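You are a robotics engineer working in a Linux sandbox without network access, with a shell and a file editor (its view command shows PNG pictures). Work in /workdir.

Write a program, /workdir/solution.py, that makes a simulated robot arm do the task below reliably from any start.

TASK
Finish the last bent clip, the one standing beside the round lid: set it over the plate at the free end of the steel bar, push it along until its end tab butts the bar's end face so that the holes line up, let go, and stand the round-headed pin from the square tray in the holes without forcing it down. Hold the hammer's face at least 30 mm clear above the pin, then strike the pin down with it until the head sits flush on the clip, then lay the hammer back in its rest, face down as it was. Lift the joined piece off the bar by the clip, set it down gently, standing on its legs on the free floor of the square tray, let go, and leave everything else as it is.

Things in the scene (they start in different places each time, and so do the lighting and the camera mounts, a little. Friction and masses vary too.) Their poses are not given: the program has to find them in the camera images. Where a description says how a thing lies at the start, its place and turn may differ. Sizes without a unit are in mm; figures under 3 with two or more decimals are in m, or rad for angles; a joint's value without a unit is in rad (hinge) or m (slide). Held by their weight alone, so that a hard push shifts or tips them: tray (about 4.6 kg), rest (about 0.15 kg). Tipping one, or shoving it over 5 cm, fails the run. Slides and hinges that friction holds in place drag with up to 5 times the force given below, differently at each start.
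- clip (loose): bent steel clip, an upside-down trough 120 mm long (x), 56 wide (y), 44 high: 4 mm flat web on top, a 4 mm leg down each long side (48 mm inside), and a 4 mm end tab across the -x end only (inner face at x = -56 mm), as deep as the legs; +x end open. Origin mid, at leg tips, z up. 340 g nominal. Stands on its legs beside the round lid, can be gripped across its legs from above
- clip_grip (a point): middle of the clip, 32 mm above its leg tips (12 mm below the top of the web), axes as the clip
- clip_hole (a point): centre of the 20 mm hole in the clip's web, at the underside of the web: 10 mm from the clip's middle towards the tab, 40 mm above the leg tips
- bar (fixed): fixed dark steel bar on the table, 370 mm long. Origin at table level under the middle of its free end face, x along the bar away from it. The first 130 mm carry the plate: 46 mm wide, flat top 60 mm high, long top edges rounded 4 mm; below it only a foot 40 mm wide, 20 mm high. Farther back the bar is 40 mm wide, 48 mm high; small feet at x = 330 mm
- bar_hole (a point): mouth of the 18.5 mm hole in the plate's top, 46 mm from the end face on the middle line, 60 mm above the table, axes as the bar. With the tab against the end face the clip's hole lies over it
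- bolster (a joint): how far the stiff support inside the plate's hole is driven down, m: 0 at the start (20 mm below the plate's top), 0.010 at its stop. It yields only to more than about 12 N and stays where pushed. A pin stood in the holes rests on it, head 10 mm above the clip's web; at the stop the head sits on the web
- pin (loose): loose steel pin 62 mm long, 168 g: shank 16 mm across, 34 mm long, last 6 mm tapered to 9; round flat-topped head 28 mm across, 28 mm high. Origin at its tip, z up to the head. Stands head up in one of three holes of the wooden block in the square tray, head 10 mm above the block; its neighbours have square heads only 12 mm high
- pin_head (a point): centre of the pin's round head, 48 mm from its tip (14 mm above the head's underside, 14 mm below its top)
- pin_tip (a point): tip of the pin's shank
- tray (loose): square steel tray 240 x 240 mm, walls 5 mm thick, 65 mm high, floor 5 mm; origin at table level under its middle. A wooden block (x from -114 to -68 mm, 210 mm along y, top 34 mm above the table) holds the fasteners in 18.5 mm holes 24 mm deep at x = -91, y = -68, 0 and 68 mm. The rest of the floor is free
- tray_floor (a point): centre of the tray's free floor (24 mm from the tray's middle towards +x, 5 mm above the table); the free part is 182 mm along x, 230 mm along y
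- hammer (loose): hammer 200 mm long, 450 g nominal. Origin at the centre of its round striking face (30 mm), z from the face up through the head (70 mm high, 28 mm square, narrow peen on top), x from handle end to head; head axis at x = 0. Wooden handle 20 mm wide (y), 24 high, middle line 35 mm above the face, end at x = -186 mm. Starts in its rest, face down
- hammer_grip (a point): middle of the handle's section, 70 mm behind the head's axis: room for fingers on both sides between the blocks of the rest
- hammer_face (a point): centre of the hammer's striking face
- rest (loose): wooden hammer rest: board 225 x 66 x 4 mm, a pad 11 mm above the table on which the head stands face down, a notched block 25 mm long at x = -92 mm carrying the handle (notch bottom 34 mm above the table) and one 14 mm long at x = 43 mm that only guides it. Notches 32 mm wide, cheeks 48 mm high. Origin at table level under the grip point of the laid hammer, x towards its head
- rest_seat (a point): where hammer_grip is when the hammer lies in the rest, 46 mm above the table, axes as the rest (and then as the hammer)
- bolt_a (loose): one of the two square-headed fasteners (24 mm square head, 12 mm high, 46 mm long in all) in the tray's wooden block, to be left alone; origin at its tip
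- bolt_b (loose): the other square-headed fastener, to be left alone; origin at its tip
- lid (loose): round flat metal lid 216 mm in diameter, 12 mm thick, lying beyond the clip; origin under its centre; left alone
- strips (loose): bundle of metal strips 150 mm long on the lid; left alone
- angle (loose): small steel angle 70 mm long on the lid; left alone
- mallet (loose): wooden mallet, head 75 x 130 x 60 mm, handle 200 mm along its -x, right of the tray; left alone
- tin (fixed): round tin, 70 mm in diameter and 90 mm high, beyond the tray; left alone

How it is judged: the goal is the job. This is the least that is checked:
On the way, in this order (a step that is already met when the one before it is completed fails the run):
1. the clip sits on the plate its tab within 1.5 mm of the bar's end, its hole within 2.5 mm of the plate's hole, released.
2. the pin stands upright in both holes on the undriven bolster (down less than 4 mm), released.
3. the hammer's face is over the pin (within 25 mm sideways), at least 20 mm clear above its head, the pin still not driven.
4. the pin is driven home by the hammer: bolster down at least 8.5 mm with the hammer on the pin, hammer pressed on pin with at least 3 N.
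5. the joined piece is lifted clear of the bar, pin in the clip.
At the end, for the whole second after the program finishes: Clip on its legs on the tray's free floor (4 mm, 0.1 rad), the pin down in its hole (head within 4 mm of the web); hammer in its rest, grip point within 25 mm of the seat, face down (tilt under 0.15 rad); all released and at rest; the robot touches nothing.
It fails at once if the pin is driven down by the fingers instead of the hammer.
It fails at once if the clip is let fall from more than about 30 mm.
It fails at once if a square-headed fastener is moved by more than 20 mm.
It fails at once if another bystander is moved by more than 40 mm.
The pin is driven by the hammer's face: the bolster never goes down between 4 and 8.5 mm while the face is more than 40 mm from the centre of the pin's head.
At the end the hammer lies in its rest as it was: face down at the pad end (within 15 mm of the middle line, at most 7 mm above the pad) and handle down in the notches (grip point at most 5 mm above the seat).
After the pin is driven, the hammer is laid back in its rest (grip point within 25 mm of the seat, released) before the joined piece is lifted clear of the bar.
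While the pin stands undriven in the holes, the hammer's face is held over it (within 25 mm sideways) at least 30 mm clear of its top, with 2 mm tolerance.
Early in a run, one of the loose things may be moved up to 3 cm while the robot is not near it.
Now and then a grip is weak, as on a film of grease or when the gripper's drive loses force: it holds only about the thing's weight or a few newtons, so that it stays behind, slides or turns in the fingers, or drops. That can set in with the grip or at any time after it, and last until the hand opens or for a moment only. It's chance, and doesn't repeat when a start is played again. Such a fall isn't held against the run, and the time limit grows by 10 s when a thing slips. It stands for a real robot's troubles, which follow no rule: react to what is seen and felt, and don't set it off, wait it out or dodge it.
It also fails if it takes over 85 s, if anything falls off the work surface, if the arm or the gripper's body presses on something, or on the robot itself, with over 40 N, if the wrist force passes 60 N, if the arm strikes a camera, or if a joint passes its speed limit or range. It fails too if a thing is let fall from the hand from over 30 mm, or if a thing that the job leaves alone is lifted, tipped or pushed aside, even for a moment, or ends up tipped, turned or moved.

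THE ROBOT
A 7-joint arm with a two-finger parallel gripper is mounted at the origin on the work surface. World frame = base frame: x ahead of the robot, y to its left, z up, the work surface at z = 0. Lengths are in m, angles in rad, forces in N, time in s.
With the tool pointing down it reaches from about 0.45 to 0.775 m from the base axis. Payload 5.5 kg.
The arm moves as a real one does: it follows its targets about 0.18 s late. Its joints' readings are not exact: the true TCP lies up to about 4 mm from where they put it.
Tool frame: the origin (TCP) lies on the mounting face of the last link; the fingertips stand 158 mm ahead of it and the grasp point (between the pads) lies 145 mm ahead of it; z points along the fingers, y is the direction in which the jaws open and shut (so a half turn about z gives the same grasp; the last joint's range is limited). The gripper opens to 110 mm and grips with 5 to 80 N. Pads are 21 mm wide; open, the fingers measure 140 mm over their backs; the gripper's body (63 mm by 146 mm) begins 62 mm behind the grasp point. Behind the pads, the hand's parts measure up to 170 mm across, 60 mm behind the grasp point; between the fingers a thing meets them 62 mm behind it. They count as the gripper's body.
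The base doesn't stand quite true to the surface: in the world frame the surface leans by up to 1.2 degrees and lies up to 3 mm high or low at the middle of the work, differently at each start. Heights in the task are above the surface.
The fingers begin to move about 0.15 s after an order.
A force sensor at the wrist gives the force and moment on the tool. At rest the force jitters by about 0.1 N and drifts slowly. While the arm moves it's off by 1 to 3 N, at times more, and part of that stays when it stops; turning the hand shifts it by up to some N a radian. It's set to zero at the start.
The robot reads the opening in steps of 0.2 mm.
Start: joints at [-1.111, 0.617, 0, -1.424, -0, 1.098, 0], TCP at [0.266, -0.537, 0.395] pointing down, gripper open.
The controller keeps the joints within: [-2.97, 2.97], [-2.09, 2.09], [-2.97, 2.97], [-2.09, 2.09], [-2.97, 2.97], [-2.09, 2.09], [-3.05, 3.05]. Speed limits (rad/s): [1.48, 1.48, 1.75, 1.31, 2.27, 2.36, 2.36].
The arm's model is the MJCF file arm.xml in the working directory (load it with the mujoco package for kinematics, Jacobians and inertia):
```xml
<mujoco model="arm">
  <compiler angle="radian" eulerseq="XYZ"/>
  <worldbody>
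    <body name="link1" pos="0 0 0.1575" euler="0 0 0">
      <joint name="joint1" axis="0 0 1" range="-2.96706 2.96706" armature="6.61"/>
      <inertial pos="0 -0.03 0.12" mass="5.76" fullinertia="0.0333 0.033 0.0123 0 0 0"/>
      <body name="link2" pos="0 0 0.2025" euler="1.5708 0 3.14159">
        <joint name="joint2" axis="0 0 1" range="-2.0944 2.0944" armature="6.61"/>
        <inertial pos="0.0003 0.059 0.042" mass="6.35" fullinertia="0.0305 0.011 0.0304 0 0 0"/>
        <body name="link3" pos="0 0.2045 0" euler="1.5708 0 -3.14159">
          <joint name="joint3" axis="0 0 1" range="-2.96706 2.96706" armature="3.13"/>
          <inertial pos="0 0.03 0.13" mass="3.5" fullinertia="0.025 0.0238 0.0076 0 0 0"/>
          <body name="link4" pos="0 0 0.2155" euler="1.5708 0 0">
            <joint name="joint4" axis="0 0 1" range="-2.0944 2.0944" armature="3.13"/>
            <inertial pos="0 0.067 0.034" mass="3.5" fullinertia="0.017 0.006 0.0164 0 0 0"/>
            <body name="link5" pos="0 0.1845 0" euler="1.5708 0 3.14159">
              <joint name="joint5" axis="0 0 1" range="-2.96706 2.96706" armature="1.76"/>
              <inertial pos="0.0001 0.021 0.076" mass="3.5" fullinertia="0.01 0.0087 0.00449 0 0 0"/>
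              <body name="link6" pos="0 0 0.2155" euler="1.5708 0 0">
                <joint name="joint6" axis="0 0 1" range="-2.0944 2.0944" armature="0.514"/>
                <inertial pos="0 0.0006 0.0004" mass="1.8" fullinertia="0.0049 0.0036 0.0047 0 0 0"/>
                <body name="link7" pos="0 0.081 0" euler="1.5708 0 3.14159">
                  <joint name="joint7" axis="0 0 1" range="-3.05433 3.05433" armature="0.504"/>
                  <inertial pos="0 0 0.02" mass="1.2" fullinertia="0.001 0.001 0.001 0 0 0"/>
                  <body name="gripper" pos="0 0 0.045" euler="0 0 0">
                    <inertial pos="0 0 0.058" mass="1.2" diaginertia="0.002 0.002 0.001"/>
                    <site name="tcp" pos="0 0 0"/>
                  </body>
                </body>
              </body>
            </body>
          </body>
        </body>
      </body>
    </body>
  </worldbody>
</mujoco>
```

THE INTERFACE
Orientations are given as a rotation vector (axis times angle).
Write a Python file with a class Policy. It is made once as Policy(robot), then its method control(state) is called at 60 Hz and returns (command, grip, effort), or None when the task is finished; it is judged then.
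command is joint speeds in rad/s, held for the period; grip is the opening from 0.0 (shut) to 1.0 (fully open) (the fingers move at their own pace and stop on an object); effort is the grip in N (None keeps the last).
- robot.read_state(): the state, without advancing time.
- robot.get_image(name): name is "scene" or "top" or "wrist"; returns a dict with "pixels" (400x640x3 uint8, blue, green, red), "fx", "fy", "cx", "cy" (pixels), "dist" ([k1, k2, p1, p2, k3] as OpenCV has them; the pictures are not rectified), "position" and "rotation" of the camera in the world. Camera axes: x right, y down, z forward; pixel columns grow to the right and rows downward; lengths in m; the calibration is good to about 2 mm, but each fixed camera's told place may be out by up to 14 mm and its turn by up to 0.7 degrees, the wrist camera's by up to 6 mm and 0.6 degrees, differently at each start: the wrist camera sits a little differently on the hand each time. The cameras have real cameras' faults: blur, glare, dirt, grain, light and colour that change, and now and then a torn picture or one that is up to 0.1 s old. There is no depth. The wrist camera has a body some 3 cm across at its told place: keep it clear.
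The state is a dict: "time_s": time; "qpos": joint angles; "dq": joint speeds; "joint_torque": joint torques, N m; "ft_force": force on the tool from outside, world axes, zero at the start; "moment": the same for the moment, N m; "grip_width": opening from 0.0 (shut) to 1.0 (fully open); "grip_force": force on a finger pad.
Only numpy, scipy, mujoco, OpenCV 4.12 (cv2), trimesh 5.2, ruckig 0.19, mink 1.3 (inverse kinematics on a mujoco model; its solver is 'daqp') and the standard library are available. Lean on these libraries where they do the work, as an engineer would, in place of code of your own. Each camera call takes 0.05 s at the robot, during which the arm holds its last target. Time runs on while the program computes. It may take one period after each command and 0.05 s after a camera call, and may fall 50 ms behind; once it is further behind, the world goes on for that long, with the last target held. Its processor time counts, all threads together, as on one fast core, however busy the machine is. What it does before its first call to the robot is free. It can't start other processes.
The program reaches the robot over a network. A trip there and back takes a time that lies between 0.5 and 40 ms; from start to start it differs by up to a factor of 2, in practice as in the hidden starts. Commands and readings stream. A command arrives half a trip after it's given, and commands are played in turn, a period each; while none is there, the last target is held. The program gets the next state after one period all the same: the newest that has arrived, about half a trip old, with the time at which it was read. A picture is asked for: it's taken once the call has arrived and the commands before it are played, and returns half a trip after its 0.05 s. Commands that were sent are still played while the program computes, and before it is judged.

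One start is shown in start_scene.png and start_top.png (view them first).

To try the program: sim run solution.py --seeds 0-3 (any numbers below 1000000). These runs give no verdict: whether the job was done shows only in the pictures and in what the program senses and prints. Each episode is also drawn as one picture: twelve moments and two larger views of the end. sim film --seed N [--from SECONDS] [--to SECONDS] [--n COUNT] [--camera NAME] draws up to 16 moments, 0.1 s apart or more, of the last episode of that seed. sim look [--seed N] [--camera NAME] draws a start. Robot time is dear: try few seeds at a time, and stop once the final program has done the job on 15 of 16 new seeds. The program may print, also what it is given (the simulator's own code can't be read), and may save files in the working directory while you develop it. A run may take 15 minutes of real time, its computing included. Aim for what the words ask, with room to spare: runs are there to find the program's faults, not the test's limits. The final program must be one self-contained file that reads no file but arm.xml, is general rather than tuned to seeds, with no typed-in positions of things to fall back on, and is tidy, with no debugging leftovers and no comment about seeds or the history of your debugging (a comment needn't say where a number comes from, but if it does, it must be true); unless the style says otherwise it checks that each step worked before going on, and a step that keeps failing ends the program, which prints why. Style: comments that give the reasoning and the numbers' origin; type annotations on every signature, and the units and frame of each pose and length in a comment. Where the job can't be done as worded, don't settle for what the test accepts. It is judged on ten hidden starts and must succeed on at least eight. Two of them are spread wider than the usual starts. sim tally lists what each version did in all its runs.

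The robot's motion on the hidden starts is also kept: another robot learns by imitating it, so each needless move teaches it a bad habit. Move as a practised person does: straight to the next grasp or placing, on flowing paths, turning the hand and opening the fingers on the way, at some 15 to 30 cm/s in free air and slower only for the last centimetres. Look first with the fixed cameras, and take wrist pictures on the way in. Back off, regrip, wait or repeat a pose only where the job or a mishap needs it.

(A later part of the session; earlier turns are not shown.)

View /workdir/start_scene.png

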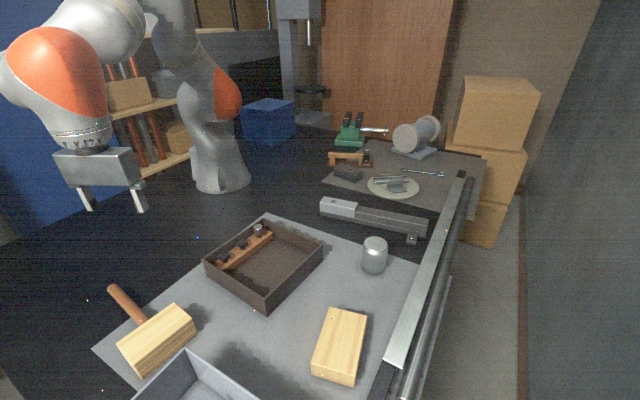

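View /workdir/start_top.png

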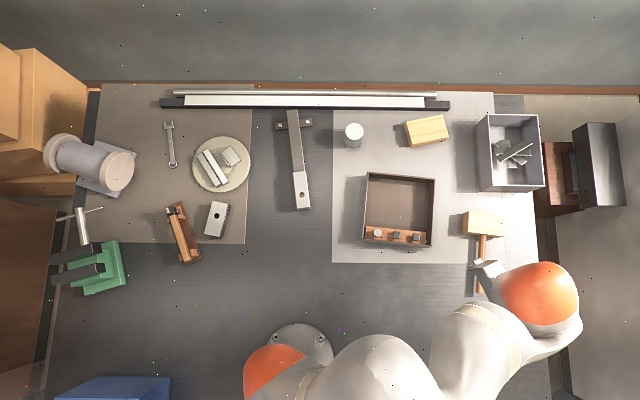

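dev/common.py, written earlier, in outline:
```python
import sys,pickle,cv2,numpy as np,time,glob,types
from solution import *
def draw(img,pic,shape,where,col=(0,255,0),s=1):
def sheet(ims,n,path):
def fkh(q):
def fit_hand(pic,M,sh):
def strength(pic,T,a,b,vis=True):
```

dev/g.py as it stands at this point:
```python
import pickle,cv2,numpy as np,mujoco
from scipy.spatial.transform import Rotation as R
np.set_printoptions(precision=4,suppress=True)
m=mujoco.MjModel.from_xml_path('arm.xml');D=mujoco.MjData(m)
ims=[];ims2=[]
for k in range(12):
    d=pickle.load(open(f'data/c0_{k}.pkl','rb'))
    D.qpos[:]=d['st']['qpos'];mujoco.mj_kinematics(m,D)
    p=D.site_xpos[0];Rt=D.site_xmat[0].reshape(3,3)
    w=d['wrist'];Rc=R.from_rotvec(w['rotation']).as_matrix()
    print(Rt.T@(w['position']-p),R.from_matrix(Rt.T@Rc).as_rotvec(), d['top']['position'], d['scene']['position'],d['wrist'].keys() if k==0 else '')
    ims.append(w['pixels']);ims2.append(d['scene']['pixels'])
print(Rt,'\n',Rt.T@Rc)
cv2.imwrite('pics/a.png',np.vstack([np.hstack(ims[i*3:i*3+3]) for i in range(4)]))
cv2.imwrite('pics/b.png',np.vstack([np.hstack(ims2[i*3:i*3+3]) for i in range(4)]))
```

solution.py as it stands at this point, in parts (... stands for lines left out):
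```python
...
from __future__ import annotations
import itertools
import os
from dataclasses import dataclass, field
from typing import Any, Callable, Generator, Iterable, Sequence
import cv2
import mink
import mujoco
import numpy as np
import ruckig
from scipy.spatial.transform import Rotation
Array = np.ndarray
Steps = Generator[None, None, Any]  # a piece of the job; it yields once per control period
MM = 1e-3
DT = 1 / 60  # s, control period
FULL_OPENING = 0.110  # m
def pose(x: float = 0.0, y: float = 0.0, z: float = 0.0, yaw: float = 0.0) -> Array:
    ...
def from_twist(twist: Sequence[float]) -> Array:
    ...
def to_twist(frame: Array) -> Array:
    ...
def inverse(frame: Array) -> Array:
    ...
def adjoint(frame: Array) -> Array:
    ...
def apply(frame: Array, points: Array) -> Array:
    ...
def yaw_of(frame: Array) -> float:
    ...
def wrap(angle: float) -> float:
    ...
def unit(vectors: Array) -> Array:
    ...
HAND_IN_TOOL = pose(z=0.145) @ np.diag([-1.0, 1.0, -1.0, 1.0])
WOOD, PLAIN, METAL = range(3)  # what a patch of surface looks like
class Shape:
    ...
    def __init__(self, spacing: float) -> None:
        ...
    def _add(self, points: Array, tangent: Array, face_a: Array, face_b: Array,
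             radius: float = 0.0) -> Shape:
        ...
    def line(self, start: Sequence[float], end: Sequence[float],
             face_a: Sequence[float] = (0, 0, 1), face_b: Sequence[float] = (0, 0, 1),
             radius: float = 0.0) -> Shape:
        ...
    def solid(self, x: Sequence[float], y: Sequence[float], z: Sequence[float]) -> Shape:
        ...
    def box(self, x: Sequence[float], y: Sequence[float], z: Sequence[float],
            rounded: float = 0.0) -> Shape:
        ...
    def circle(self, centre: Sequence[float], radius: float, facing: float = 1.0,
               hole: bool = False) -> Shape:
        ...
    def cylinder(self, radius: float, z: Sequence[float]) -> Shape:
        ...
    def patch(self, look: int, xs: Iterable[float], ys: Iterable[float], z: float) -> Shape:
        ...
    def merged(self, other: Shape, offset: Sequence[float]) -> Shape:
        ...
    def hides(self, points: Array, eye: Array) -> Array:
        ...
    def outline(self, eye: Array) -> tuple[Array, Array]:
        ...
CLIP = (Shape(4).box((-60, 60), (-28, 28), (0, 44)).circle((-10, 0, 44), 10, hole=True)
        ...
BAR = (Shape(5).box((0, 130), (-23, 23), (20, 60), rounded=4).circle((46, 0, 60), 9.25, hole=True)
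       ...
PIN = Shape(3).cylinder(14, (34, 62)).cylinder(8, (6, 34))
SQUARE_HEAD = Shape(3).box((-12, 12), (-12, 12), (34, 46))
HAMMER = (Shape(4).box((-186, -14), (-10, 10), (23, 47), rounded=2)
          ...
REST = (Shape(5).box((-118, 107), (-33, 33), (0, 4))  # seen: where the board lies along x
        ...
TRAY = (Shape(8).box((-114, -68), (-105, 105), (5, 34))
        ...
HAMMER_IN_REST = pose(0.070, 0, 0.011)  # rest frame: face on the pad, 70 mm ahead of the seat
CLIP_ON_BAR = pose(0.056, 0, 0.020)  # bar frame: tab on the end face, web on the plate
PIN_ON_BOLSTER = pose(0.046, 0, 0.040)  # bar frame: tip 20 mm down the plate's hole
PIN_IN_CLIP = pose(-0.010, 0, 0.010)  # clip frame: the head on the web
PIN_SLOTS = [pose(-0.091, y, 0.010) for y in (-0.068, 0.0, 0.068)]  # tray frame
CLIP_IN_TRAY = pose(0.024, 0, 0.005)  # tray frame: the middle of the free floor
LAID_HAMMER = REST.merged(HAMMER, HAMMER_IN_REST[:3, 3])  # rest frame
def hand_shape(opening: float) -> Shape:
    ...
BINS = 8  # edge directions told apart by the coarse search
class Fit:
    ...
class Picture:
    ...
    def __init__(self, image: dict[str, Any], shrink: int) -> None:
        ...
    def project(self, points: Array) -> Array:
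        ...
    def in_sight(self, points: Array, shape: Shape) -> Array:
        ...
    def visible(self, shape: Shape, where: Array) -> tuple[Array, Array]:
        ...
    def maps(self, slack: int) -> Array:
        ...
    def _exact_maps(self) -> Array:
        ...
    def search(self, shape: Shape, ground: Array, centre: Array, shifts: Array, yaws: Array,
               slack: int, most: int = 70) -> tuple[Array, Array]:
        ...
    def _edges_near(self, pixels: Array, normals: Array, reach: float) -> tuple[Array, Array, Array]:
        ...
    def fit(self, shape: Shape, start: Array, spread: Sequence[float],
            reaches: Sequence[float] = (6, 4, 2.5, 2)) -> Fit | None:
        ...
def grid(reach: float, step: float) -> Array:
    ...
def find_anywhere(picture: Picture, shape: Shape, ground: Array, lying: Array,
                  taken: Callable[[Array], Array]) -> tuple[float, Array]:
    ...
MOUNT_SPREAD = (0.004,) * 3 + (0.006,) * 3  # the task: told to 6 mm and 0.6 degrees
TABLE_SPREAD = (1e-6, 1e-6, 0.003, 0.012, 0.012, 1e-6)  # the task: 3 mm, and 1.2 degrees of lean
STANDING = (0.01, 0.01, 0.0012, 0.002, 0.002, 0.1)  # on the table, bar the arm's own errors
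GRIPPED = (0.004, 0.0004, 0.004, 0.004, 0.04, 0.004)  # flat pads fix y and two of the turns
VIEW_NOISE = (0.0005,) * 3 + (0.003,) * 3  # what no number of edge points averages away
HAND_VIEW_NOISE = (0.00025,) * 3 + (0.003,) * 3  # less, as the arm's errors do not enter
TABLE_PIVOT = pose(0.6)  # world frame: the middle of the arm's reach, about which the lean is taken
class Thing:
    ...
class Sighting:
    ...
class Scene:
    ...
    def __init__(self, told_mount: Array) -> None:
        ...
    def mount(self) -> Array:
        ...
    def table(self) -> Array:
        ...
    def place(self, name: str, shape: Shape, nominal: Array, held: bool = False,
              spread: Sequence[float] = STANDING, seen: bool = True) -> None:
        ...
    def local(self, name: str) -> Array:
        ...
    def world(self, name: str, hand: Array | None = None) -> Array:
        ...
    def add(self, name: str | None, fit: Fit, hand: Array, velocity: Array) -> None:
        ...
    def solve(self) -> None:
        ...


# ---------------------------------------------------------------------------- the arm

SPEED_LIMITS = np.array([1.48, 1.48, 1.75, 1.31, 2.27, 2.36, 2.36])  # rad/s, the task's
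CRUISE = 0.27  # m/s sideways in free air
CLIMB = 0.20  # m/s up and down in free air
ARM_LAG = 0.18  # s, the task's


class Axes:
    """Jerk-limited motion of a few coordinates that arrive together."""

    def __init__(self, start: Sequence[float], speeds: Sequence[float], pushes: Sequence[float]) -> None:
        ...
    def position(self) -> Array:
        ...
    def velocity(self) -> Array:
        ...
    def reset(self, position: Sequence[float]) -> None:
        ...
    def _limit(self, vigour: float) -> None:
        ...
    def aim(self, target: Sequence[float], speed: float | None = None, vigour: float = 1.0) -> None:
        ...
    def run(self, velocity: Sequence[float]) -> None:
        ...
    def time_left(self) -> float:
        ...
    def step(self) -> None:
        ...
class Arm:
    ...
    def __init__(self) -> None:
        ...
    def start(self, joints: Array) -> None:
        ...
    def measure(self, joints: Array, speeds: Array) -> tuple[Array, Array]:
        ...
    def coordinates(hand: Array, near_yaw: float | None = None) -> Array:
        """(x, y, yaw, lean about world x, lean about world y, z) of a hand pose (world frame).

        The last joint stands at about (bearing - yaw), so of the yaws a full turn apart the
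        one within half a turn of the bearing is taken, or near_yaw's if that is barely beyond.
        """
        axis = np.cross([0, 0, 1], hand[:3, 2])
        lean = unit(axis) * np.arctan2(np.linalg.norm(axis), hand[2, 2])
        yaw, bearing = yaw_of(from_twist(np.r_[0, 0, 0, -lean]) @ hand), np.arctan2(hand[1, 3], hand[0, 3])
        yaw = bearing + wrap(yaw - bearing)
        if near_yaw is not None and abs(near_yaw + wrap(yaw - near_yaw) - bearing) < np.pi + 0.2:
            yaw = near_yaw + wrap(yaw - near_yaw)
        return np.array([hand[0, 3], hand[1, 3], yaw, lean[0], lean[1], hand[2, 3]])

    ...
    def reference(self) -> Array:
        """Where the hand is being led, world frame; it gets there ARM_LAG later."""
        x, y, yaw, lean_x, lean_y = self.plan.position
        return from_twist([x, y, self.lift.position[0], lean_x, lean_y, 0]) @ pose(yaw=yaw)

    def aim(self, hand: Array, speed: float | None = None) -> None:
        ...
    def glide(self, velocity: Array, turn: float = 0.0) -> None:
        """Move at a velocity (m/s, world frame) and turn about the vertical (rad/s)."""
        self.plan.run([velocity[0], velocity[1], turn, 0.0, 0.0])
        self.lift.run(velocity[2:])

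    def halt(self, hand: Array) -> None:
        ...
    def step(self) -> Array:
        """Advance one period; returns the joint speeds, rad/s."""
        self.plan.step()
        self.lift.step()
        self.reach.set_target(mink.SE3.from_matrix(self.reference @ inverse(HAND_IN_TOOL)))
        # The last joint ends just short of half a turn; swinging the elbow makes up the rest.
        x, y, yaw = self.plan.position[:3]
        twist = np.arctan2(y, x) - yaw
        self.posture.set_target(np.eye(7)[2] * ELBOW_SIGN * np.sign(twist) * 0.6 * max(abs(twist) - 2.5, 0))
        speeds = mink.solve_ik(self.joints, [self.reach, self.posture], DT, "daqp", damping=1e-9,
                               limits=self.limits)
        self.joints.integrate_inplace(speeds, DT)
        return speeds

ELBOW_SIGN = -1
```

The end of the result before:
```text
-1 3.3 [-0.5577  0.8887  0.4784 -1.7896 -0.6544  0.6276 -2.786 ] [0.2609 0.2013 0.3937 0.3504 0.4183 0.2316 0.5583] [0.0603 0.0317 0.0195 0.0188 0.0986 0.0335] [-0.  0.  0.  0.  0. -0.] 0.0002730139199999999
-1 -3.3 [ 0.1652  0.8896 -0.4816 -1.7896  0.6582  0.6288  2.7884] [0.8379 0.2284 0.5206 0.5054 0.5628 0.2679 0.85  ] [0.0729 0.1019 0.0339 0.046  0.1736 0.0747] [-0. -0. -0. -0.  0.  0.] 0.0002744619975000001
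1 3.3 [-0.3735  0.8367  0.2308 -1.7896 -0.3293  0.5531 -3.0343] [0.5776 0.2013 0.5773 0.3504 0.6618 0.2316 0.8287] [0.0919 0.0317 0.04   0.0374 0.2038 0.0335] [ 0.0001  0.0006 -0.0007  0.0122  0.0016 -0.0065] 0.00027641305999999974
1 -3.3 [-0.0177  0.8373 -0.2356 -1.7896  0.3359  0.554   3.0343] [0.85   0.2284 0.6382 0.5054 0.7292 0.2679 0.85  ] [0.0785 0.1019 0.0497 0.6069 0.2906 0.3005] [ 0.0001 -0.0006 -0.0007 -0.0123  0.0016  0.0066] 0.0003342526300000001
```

```bash
cd /workdir; python - <<'E'
s=open('src/e_arm.py').read()
s=s.replace("ELBOW_SIGN = -1\n","")
s=s.replace('''        x, y, yaw = self.plan.position[:3]
        twist = np.arctan2(y, x) - yaw
        self.posture.set_target(np.eye(7)[2] * ELBOW_SIGN * np.sign(twist) * 0.6 * max(abs(twist) - 2.5, 0))
''','''        _, arc, yaw = self.plan.position[:3]
        turn = yaw - arc / ARC_RADIUS
        self.posture.set_target(np.eye(7)[2] * np.sign(turn) * 0.5 * max(abs(turn) - 2.6, 0))
''')
s=s.replace('''        """(x, y, yaw, lean about world x, lean about world y, z) of a hand pose (world frame).

''','''        """(radius, arc, yaw, lean about world x, about world y, z) of a hand pose (world frame).

        Planning in radius and arc keeps long moves out of the ring near the base that the
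        elbow cannot fold into, and bends short ones by no more than a few millimetres.
''')
s=s.replace("return np.array([hand[0, 3], hand[1, 3], yaw,","return np.array([np.hypot(*hand[:2, 3]), bearing * ARC_RADIUS, yaw,")
s=s.replace('''        x, y, yaw, lean_x, lean_y = self.plan.position
''','''        radius, arc, yaw, lean_x, lean_y = self.plan.position
        x, y = radius * np.cos(arc / ARC_RADIUS), radius * np.sin(arc / ARC_RADIUS)
''')
s=s.replace('''        self.plan.run([velocity[0], velocity[1], turn, 0.0, 0.0])
''','''        radius, arc = self.plan.position[:2]
        outward, along, _ = pose(yaw=-arc / ARC_RADIUS)[:3, :3] @ velocity
        self.plan.run([outward, along * ARC_RADIUS / radius, turn, 0.0, 0.0])
''')
s=s.replace("ARM_LAG = 0.18","ARC_RADIUS = 0.55  # m: bearings are planned as arcs at this radius, a usual one for the work\nARM_LAG = 0.18")
open('src/e_arm.py','w').write(s)
E
cat > src/f_body.py <<'E'

# ---------------------------------------------------------------------------- senses and skills

class Mishap(Exception):
    """A step did not work; the text says why."""


class Worker:
    """The robot's senses and basic skills. Methods of type Steps take robot time."""

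    def __init__(self, robot: Any) -> None:
        self.robot, self.arm = robot, Arm()
        self.opening, self.effort = FULL_OPENING, 20.0  # m, N: the orders to the fingers
        self.held: str | None = None
        self.held_width = 0.0  # m, of the held thing between the pads
        self.wrenches: list[Array] = []  # force (N) and moment (N m), world axes, one per period
        self.zero = np.zeros(6)

    def sense(self, state: dict[str, Any]) -> None:
        self.time = state["time_s"]
        self.hand, self.velocity = self.arm.measure(state["qpos"], state["dq"])  # world frame
        self.width, self.squeeze = state["grip_width"] * FULL_OPENING, state["grip_force"]
        self.wrenches.append(np.r_[state["ft_force"], state["moment"]])

    def say(self, text: str) -> None:
        print(f"{self.time:5.1f} s  {text}")

    def wait(self, seconds: float) -> Steps:
        for _ in range(round(seconds / DT)):
            yield

    # ---- sight

    def survey(self) -> None:
        """Find everything roughly with the top camera, and the pads with the wrist camera."""
        wrist = Picture(self.robot.get_image("wrist"), 2)
        self.scene = Scene(inverse(self.hand) @ wrist.told)
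        self.see_fingers(wrist, self.hand, 0.008)
        top = Picture(self.robot.get_image("top"), 1)
        ground = inverse(top.told)
        for name, shape in (("tray", TRAY), ("bar", BAR), ("rest", LAID_HAMMER), ("clip", CLIP)):
            score, where = find_anywhere(top, shape, ground, np.eye(4), lambda p: np.zeros(len(p), bool))
            self.scene.place(name, REST if name == "rest" else shape, where, seen=False)
        self.scene.place("hammer", HAMMER, self.scene.local("rest") @ HAMMER_IN_REST, seen=False)
        slots = [self.scene.local("tray") @ slot for slot in PIN_SLOTS]
        glints = []
        for slot in slots:
            u, v = np.round(top.project(apply(ground @ slot, [0, 0, 0.055]))).astype(int)
            glints.append(top.smooth[v - 1:v + 2, u - 1:u + 2].mean())
        self.slot = int(np.argmax(glints))
        self.scene.place("pin", PIN, slots[self.slot], seen=False)

    def see_fingers(self, picture: Picture, hand: Array, reach: float) -> None:
        """Refine the camera's mount against the pads; reach (m): how far off it may still be."""
        shape, where = hand_shape(self.width), inverse(self.scene.mount)
        if reach:
            tries = [picture.search(shape, where, pose(z=z), grid(reach, 0.0007), np.zeros(1), 0, 200)
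                     for z in np.linspace(-reach, reach, 9)]
            scores, poses = max(tries, key=lambda result: result[0].max())
            where = where @ poses[scores.argmax()]
        fit = picture.fit(shape, where, (0.002,) * 3 + (0.006,) * 3, (4, 2.5, 2))
        if fit and fit.support > 0.5:
            self.scene.add(None, fit, hand, self.velocity)
            self.scene.solve()

    def see_held(self, picture: Picture, hand: Array) -> bool:
        """Measure how the held thing sits now: flat pads let it slide in x and z and turn about y."""
        shape, before = self.scene.things[self.held].shape, self.scene.local(self.held)
        pads = from_twist([0, 0, 0, np.pi / 2, 0, 0])  # a frame whose x-y plane is the pads' plane
        view = inverse(self.scene.mount)
        scores, poses = picture.search(shape, view @ pads, inverse(pads) @ before, grid(0.008, 0.001),
                                       np.radians([-4, -2, 0, 2, 4]), 0)
        fit = picture.fit(shape, view @ pads @ poses[scores.argmax()], (0.003, 0.001, 0.003, 0.006, 0.04, 0.006))
        if not fit or fit.support < 0.45:
            return False
        self.scene.place(self.held, shape, centred(self.scene.mount @ fit.pose), True, GRIPPED)
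        self.scene.add(self.held, fit, hand, self.velocity)
        return True

    def see_thing(self, picture: Picture, name: str, hand: Array, reach: float) -> bool:
        """Fit a thing that stands within `reach` m of where it is believed to be."""
        scene, thing = self.scene, self.scene.things[name]
        ground, before = inverse(hand @ scene.mount) @ scene.table, scene.local(name)
        if len(picture.visible(thing.shape, ground @ before)[0]) < 25:
            return False
        start = before
        if reach > 0.012:
            scores, poses = picture.search(thing.shape, ground, start, grid(reach, 0.003),
                                           np.radians([0] if name == "pin" else np.arange(-9, 10, 3)), 1)
            start = poses[scores.argmax()]
        scores, poses = picture.search(thing.shape, ground, start, grid(min(reach, 0.005), 0.001),
                                       np.radians([0] if name == "pin" else [-1.5, 0, 1.5]), 0)
        fit = picture.fit(thing.shape, ground @ poses[scores.argmax()], (0.004, 0.004, 0.006, 0.012, 0.012, 0.03))
        if not fit or fit.support < 0.45 or fit.count < 25:
            return False
        found = inverse(ground) @ fit.pose
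        if not thing.seen or np.linalg.norm(found[:2, 3] - before[:2, 3]) > 0.008:
            scene.place(name, thing.shape, pose(*found[:2, 3], thing.nominal[2, 3], yaw_of(found)))
        scene.add(name, fit, hand, self.velocity)
        return True

    def look(self, *names: str, reach: float = 0.05) -> bool:
        """Take a wrist picture and learn from it; true if the last named thing was seen."""
        scene = self.scene
        picture = Picture(self.robot.get_image("wrist"), 2)
        hand = picture.told @ inverse(scene.told_mount)
        view = inverse(hand @ scene.mount)
        if not self.held and abs(self.width - self.opening) < MM:
            self.see_fingers(picture, hand, 0.0)
        picture.blockers = [(hand_shape(self.width), view @ hand)]
        seen = False
        if self.held:
            seen = self.see_held(picture, hand)
            picture.blockers.append((scene.things[self.held].shape, view @ scene.world(self.held, hand)))
        for name in names:
            seen = self.see_thing(picture, name, hand, reach)
            if seen:
                before = scene.things[name]
                self.after_sighting(name, picture, view)
                picture.blockers.append((before.shape, view @ scene.world(name)))
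                reach = min(reach, 0.012)
        scene.solve()
        return seen

    def after_sighting(self, name: str, picture: Picture, view: Array) -> None:
        scene = self.scene
        if name == "tray" and not scene.things["pin"].seen:
            scene.place("pin", PIN, scene.local("tray") @ PIN_SLOTS[self.slot], seen=False)
        if name == "rest" and not scene.things["hammer"].seen:
            scene.place("hammer", HAMMER, scene.local("rest") @ HAMMER_IN_REST, seen=False)

    # ---- touch

    def tare(self, periods: int = 8) -> None:
        self.zero = np.mean(self.wrenches[-periods:], axis=0)

    def load(self, periods: int = 2) -> Array:
        """Force (N) and moment (N m) on the hand since the last tare, world axes."""
        return np.mean(self.wrenches[-periods:], axis=0) - self.zero

    def check_grip(self) -> None:
        if self.held and self.width < self.held_width - 0.004:
            raise Mishap(f"the {self.held} slipped out of the fingers")

    # ---- motion

    def travel(self, goal: Callable[[], Array], leave: float, top: float, safe: float, gate: float,
               look: Callable[[], bool] | None = None, looks: Sequence[float] = (),
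               handover: float = 0.0, passing: Sequence[str] = ()) -> Steps:
        """Rise, cross and come down in one flowing move, looking on the way in.

        goal: gives the hand's pose (world frame) by the newest estimate.
        Heights of the grasp point above the table, m: it goes straight up until `leave`,
        crosses at `top`, and has finished crossing when it is down to `safe`.
        gate: m above the goal, passed only when lined up with a goal that `look` has seen.
        looks: m of way left at which pictures are taken.
        handover: if given, return at the gate, still sinking at this speed (m/s).
        passing: things to take a picture of as the hand passes over them.
        """
        arm, looks, passing = self.arm, list(looks), list(passing)
        crossing = sinking = False
        sightings, tries, yaw = (0 if look else 1), 0, None
        while True:
            self.check_grip()
            target = goal()
            place = arm.coordinates(target, yaw)
            yaw, height = place[2], arm.lift.position[0]
            table = height - (inverse(self.scene.table) @ arm.reference)[2, 3]  # world z below the hand
            crossing = crossing or height - table > leave - 0.002
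            arm.plan.aim(place[:5] if crossing else arm.plan.position)
            to_go = arm.plan.time_left() if crossing else np.inf
            sinking = sinking or to_go < (height - table - safe) / SINK + 0.15
            lined_up = sightings and to_go <= max(height - place[5] - gate, 0) / SINK + 0.02
            if not sinking:
                arm.lift.aim([max(table + top, height)])
            elif lined_up:
                # Easing off with the way left, the hand meets the last centimetres slowly.
                left = height - place[5] - (gate if handover else 0)
                arm.lift.aim(place[5:], min(SINK, max(handover, 0.05) + 3 * abs(left)))
                if left < 0.004 if handover else to_go < DT and np.linalg.norm(self.hand[:3, 3] - target[:3, 3]) < 0.003:
                    return
            else:
                arm.lift.aim([place[5] + gate], SINK)
            way = (np.linalg.norm(self.hand[:2, 3] - target[:2, 3])
                   + (self.hand[2, 3] if sinking else table + top) - place[5])
            waiting = sinking and not sightings and abs(height - place[5] - gate) < 0.003 and to_go < DT
            if crossing and looks and way < looks[0] or waiting:
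                looks, tries = looks[1:], tries + 1
                sightings += look()
                if not sightings and tries > 4:
                    raise Mishap("the wrist camera does not find its aim")
            elif passing and arm.coordinates(self.hand)[1] > arm.coordinates(self.scene.world(passing[0]))[1]:
                self.look(passing.pop(0))
            yield

    def feel(self, direction: Array, expected: float, beyond: float, speed: float, force: float,
             give: float = 0.0) -> Steps:
        """Move along a direction (world frame) until something pushes back; true if it did.

        expected: m from the reference to where contact should come; beyond: m to go past that.
        speed: m/s at most. force: N that count as contact. give: m/s per N yielded sideways.
        """
        start = self.arm.reference[:3, 3]
        while True:
            self.check_grip()
            load = self.load()
            against = -load[:3] @ direction
            left = expected - (self.arm.reference[:3, 3] - start) @ direction
            if against > force:
                stop = self.arm.reference
                stop[:3, 3] += direction * ((self.hand[:3, 3] - stop[:3, 3]) @ direction)
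                self.arm.halt(stop)
                return True
            if left < -beyond:
                self.arm.glide(np.zeros(3))
                return False
            side = load[:3] + against * direction
            side = unit(side) * max(np.linalg.norm(side) - 2.0, 0)
            self.arm.glide(direction * np.clip(TOUCH + 3 * (left - 0.002), TOUCH, speed) + give * side)
            yield

    def grasp(self, name: str, width: float, effort: float) -> Steps:
        """Close on a thing that is `width` m across, with `effort` N."""
        self.opening, self.effort = 0.0, effort
        self.tare(4)
        for _ in range(round(1.2 / DT)):
            yield
            if self.squeeze > 0.7 * effort:
                break
        if abs(self.width - width) > 0.004:
            raise Mishap(f"the fingers closed to {self.width / MM:.0f} mm, not on the {name}")
        shape = self.scene.things[name].shape
        self.scene.place(name, shape, centred(inverse(self.hand) @ self.scene.world(name)), True, GRIPPED)
        self.held, self.held_width = name, self.width

    def release(self, opening: float) -> Steps:
        """Open to `opening` m; returns as soon as the pads are clear of the thing."""
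        name, self.held, self.opening = self.held, None, opening
        where = inverse(self.scene.table) @ self.scene.world(name, self.hand)
        self.scene.place(name, self.scene.things[name].shape, pose(*where[:3, 3], yaw_of(where)))
        for _ in range(round(1.0 / DT)):
            yield
            if self.width > self.held_width + 0.002:
                return


SINK = 0.16
TOUCH = 0.012


def centred(held: Array) -> Array:
    """A pose in the hand frame, squared up and centred as two flat pads would do it."""
    return from_twist([held[0, 3], 0, held[2, 3], 0, np.arctan2(held[0, 2], held[2, 2]), 0])

E
cat > src/g_job.py <<'E'

# ---------------------------------------------------------------------------- the job

class Policy(Worker):
    def __init__(self, robot: Any) -> None:
        super().__init__(robot)
        self.steps: Steps | None = None

    def control(self, state: dict[str, Any]) -> tuple[Array, float, float] | None:
        self.sense(state)
        if self.steps is None:
            self.arm.start(state["qpos"])
            self.steps = self.job()
        try:
            next(self.steps)
        except StopIteration:
            return None
        return self.arm.step(), self.opening / FULL_OPENING, self.effort

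    def job(self) -> Steps:
        self.survey()
        try:
            yield from self.seat_clip()
            yield from self.stand_pin()
            yield from self.drive_pin()
            yield from self.deliver()
        except Mishap as why:
            self.say(str(why))

    def bring(self, where: Callable[[], Array]) -> Callable[[], Array]:
        return lambda: where() @ inverse(self.scene.local(self.held))

    def seat_clip(self) -> Steps:
        scene = self.scene
        self.opening = 0.078
        yield from self.travel(lambda: scene.world("clip") @ pose(z=0.032), 0, 0.16, 0.11, 0.035,
                               lambda: self.look("clip"), (0.15, 0.095), passing=("tray", "bar"))
        yield from self.grasp("clip", 0.056, 30)
        self.say("clip gripped")
        goal = self.bring(lambda: scene.world("bar") @ CLIP_ON_BAR @ pose(-0.010))
        yield from self.travel(goal, 0.085, 0.135, 0.12, 0.048, lambda: self.look("bar", reach=0.012), (0.15, 0.08), 0.04)
        self.tare()
        up = scene.table[:3, 2]
        ok = yield from self.feel(-up, (self.arm.reference - goal())[2, 3], 0.006, 0.05, 5.0, 0.0003)
        self.say(f"down {ok} {to_twist(inverse(goal()) @ self.hand) / MM}")
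        self.arm.aim(pose(z=0.0005) @ self.arm.reference)
        yield from self.wait(0.15)
        ok = yield from self.feel(scene.world("bar")[:3, 0], 0.010, 0.007, 0.03, 7.0, 0.0003)
        self.say(f"push {ok} {to_twist(inverse(goal() @ pose(0.010)) @ self.hand) / MM}")
        yield from self.release(0.078)

    def stand_pin(self) -> Steps:
        scene = self.scene
        def look() -> bool:
            self.opening = 0.046
            return self.look("tray", "pin")
        yield from self.travel(lambda: scene.world("tray") @ pose(*(inverse(scene.world("tray")) @ scene.world("pin"))[:3, 3]) @ pose(z=0.050),
                               0.085, 0.16, 0.11, 0.033, look, (0.16, 0.08))
        yield from self.grasp("pin", 0.028, 20)
        self.say("pin gripped")
        goal = self.bring(lambda: scene.world("bar") @ PIN_ON_BOLSTER)
        yield from self.travel(goal, 0.10, 0.145, 0.13, 0.030, lambda: self.look("clip", reach=0.012), (0.11, 0.055), 0.04)
        self.tare()
        up = scene.table[:3, 2]
        ok = yield from self.feel(-up, (self.arm.reference - goal())[2, 3], 0.005, 0.04, 3.0, 0.0003)
        self.say(f"down {ok} {to_twist(inverse(goal()) @ self.hand) / MM}")
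        yield from self.release(0.05)

    def drive_pin(self) -> Steps:
        scene = self.scene
        yield from self.travel(lambda: scene.world("hammer") @ pose(-0.056, 0, 0.035), 0.125, 0.18, 0.12, 0.04,
                               lambda: self.look("rest", "hammer"), (0.16, 0.10))
        yield from self.grasp("hammer", 0.020, 80)
        self.say("hammer gripped")
        goal = self.bring(lambda: scene.world("bar") @ PIN_ON_BOLSTER @ pose(z=0.062))
        yield from self.travel(lambda: pose(z=0.045) @ goal(), 0.075, 0.185, 0.17, 0.0, lambda: self.look() or True, (0.2, 0.02))
        yield from self.strike(goal)
        goal = self.bring(lambda: scene.world("rest") @ HAMMER_IN_REST)
        yield from self.travel(goal, 0.15, 0.16, 0.10, 0.025, lambda: self.look("rest", reach=0.012) or True, (0.14, 0.07), 0.04)
        self.tare()
        ok = yield from self.feel(-scene.table[:3, 2], (self.arm.reference - goal())[2, 3], 0.006, 0.04, 4.0)
        self.say(f"down {ok} {to_twist(inverse(goal()) @ self.hand) / MM}")
        yield from self.release(0.078)

    def strike(self, goal) -> Steps:
        yield from self.wait(0.3)
        self.tare()
        ok = yield from self.feel(-self.scene.table[:3, 2], 0.045, 0.013, 0.05, 48.0)
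        self.say(f"press {ok} {to_twist(inverse(goal()) @ self.hand) / MM}")
        yield from self.wait(0.3)
        self.look()
        self.say(f"press {ok} {to_twist(inverse(goal()) @ self.hand) / MM}")

    def deliver(self) -> Steps:
        scene = self.scene
        yield from self.travel(lambda: scene.world("clip") @ pose(z=0.032), 0.08, 0.16, 0.125, 0.06,
                               lambda: self.look("clip", reach=0.012), (0.13, 0.09))
        yield from self.grasp("clip", 0.056, 40)
        goal = self.bring(lambda: scene.world("tray") @ CLIP_IN_TRAY)
        yield from self.travel(goal, 0.105, 0.135, 0.115, 0.02, lambda: self.look("tray", reach=0.012) or True, (0.15,), 0.04)
        self.tare()
        ok = yield from self.feel(-scene.table[:3, 2], (self.arm.reference - goal())[2, 3], 0.008, 0.04, 4.0)
        self.say(f"down {ok} {to_twist(inverse(goal()) @ self.hand) / MM}")
        yield from self.release(0.078)
        self.arm.aim(pose(z=0.07) @ self.arm.reference)
        yield from self.wait(0.9)
E
cat > dev/hook.py <<'E'

# ======== debug hooks
import pickle as _pk, glob as _gl, time as _tm
np.set_printoptions(precision=1,suppress=True,linewidth=170)
_P=Policy; _fit=Picture.fit; _pinit=Picture.__init__; _PICS=[]
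def _init2(self,image,shrink):
    _pinit(self,image,shrink); self.rec=dict(image=image,fits=[],t=_ME[0].time,width=_ME[0].width,held=_ME[0].held); _PICS.append(self.rec)
def _fit2(self,shape,start,*a,**k):
    f=_fit(self,shape,start,*a,**k)
    n=[k for k,v in globals().items() if v is shape]; n=n[0] if n else 'hand'
    if f: self.rec['fits'].append(dict(name=n,start=start,pose=f.pose,support=f.support,count=f.count,px=self.project(apply(f.pose,self.visible(shape,f.pose)[0])),args=a))
    return f
Picture.__init__=_init2; Picture.fit=_fit2; _ME=[None]
class Policy(_P):
    def __init__(s,r): super().__init__(r); s.log=[]; _ME[0]=s; s.said=[]; _PICS.clear()
    def say(s,t): s.said.append((s.time,t)); super().say(t)
    def control(s,st):
        t=_tm.process_time()
        try: o=super().control(st)
        except Exception:
            import traceback; print(traceback.format_exc()); o=None
        s.log.append(dict(t=s.time,hand=s.hand,ref=s.arm.reference,w=s.wrenches[-1],width=s.width,sq=s.squeeze,cpu=_tm.process_time()-t,held=s.held,q=st['qpos'],v=s.velocity,open=s.opening))
        if o is None or s.time>100:
            sc=s.scene; print('mount',sc.unknowns[:6]*1e3,'table',sc.unknowns[8:11]*1e3)
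            k=len(_gl.glob('/workdir/data/r_*')); print('LOG',k)
            _pk.dump(dict(log=s.log,pics=_PICS,said=s.said,mount=sc.mount,told=sc.told_mount,table=sc.table,things={n:sc.local(n) for n in sc.things}),open(f'/workdir/data/r_{k}.pkl','wb')); return None
        return o
E
cat > dev/go.sh <<'E'
cd /workdir; cat src/*.py > solution.py; cat solution.py dev/hook.py $2 > dev/dbg.py; sim run dev/dbg.py --seeds $1
E
cat > dev/show.py <<'E'
from common import *
d=pickle.load(open(f'data/r_{sys.argv[1]}.pkl','rb'));ims=[]
t0,t1=(float(sys.argv[2]),float(sys.argv[3])) if len(sys.argv)>2 else (0,999)
for r in d['pics']:
    if not t0<=r['t']<=t1: continue
    img=Picture(r['image'],2).pixels.copy();y=14
    cv2.putText(img,f"{r['t']:.1f}",(590,14),0,.5,(255,0,255),2)
    for f in r['fits']:
        col=(0,0,255) if f['name']=='hand' else (0,255,0) if f['support']>.45 else (255,0,255)
        for u,v in f['px']: cv2.circle(img,(int(u*16),int(v*16)),14,col,-1,cv2.LINE_AA,4)
        cv2.putText(img,f"{f['name']} {f['support']:.2f} {f['count']}",(4,y),0,.5,(255,80,0),2);y+=16
    ims.append(img if len(sys.argv)>2 else cv2.resize(img,None,fx=.75,fy=.75,interpolation=cv2.INTER_AREA))
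sheet(ims,3 if len(sys.argv)>2 else 4,'pics/a.png')
E
cat > dev/tr.py <<'E'
from common import *
np.set_printoptions(precision=2)
d=pickle.load(open(f'data/r_{sys.argv[1]}.pkl','rb'));t0,t1=float(sys.argv[2]),float(sys.argv[3]);n=int(sys.argv[4]) if len(sys.argv)>4 else 3
for l in [l for l in d['log'] if t0<=l['t']<=t1][::n]:
    print(f"{l['t']:.2f}",l['hand'][:3,3]*1e3,'lead',(l['ref']-l['hand'])[:3,3]*1e3,'F',l['w'][:3],'M',l['w'][3:],f"w{l['width']*1e3:.1f} sq{l['sq']:.0f}")
E
time bash dev/go.sh 1
```

```text
seed 1: ran (42.74 s, 0.88 s of it while the program computed)
  peaks (forces smoothed over 0.04 s; joint_speed as a share of its limit): {'wrist_N': 32.68, 'joint_speed': 0.82}
  printed:
      6.8 s  clip gripped
     10.6 s  down True [-0.4  0.1  3.6  0.   0.4 -0. ]
     11.5 s  push True [-1.3  0.1  3.1 -0.   2.   0.1]
     15.0 s  pin gripped
     19.1 s  down False [-0.7  0.  -2.9 -0.   0.6 -0. ]
     23.3 s  hammer gripped
     28.8 s  press False [ -0.3   0.1 -10.7  -0.   -1.   -0. ]
     29.1 s  press False [ -0.5   0.3 -10.8   0.6  -3.7  -2. ]
     33.2 s  down True [-0.6  0.2 -2.7 -0.2  0.4  0. ]
     40.3 s  down True [-0.3  0.1  4.6  0.1  0.3 -0. ]
    mount [ 5.1 -3.3 -0.4 -1.5  0.5  4.8] table [-3.4  0.  20.7]
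    LOG 0
seed 1 drawn, picture: /workdir/pics/film_15_1.png
1 run

real	1m7.476s
user	0m0.033s
sys	0m0.005s
```

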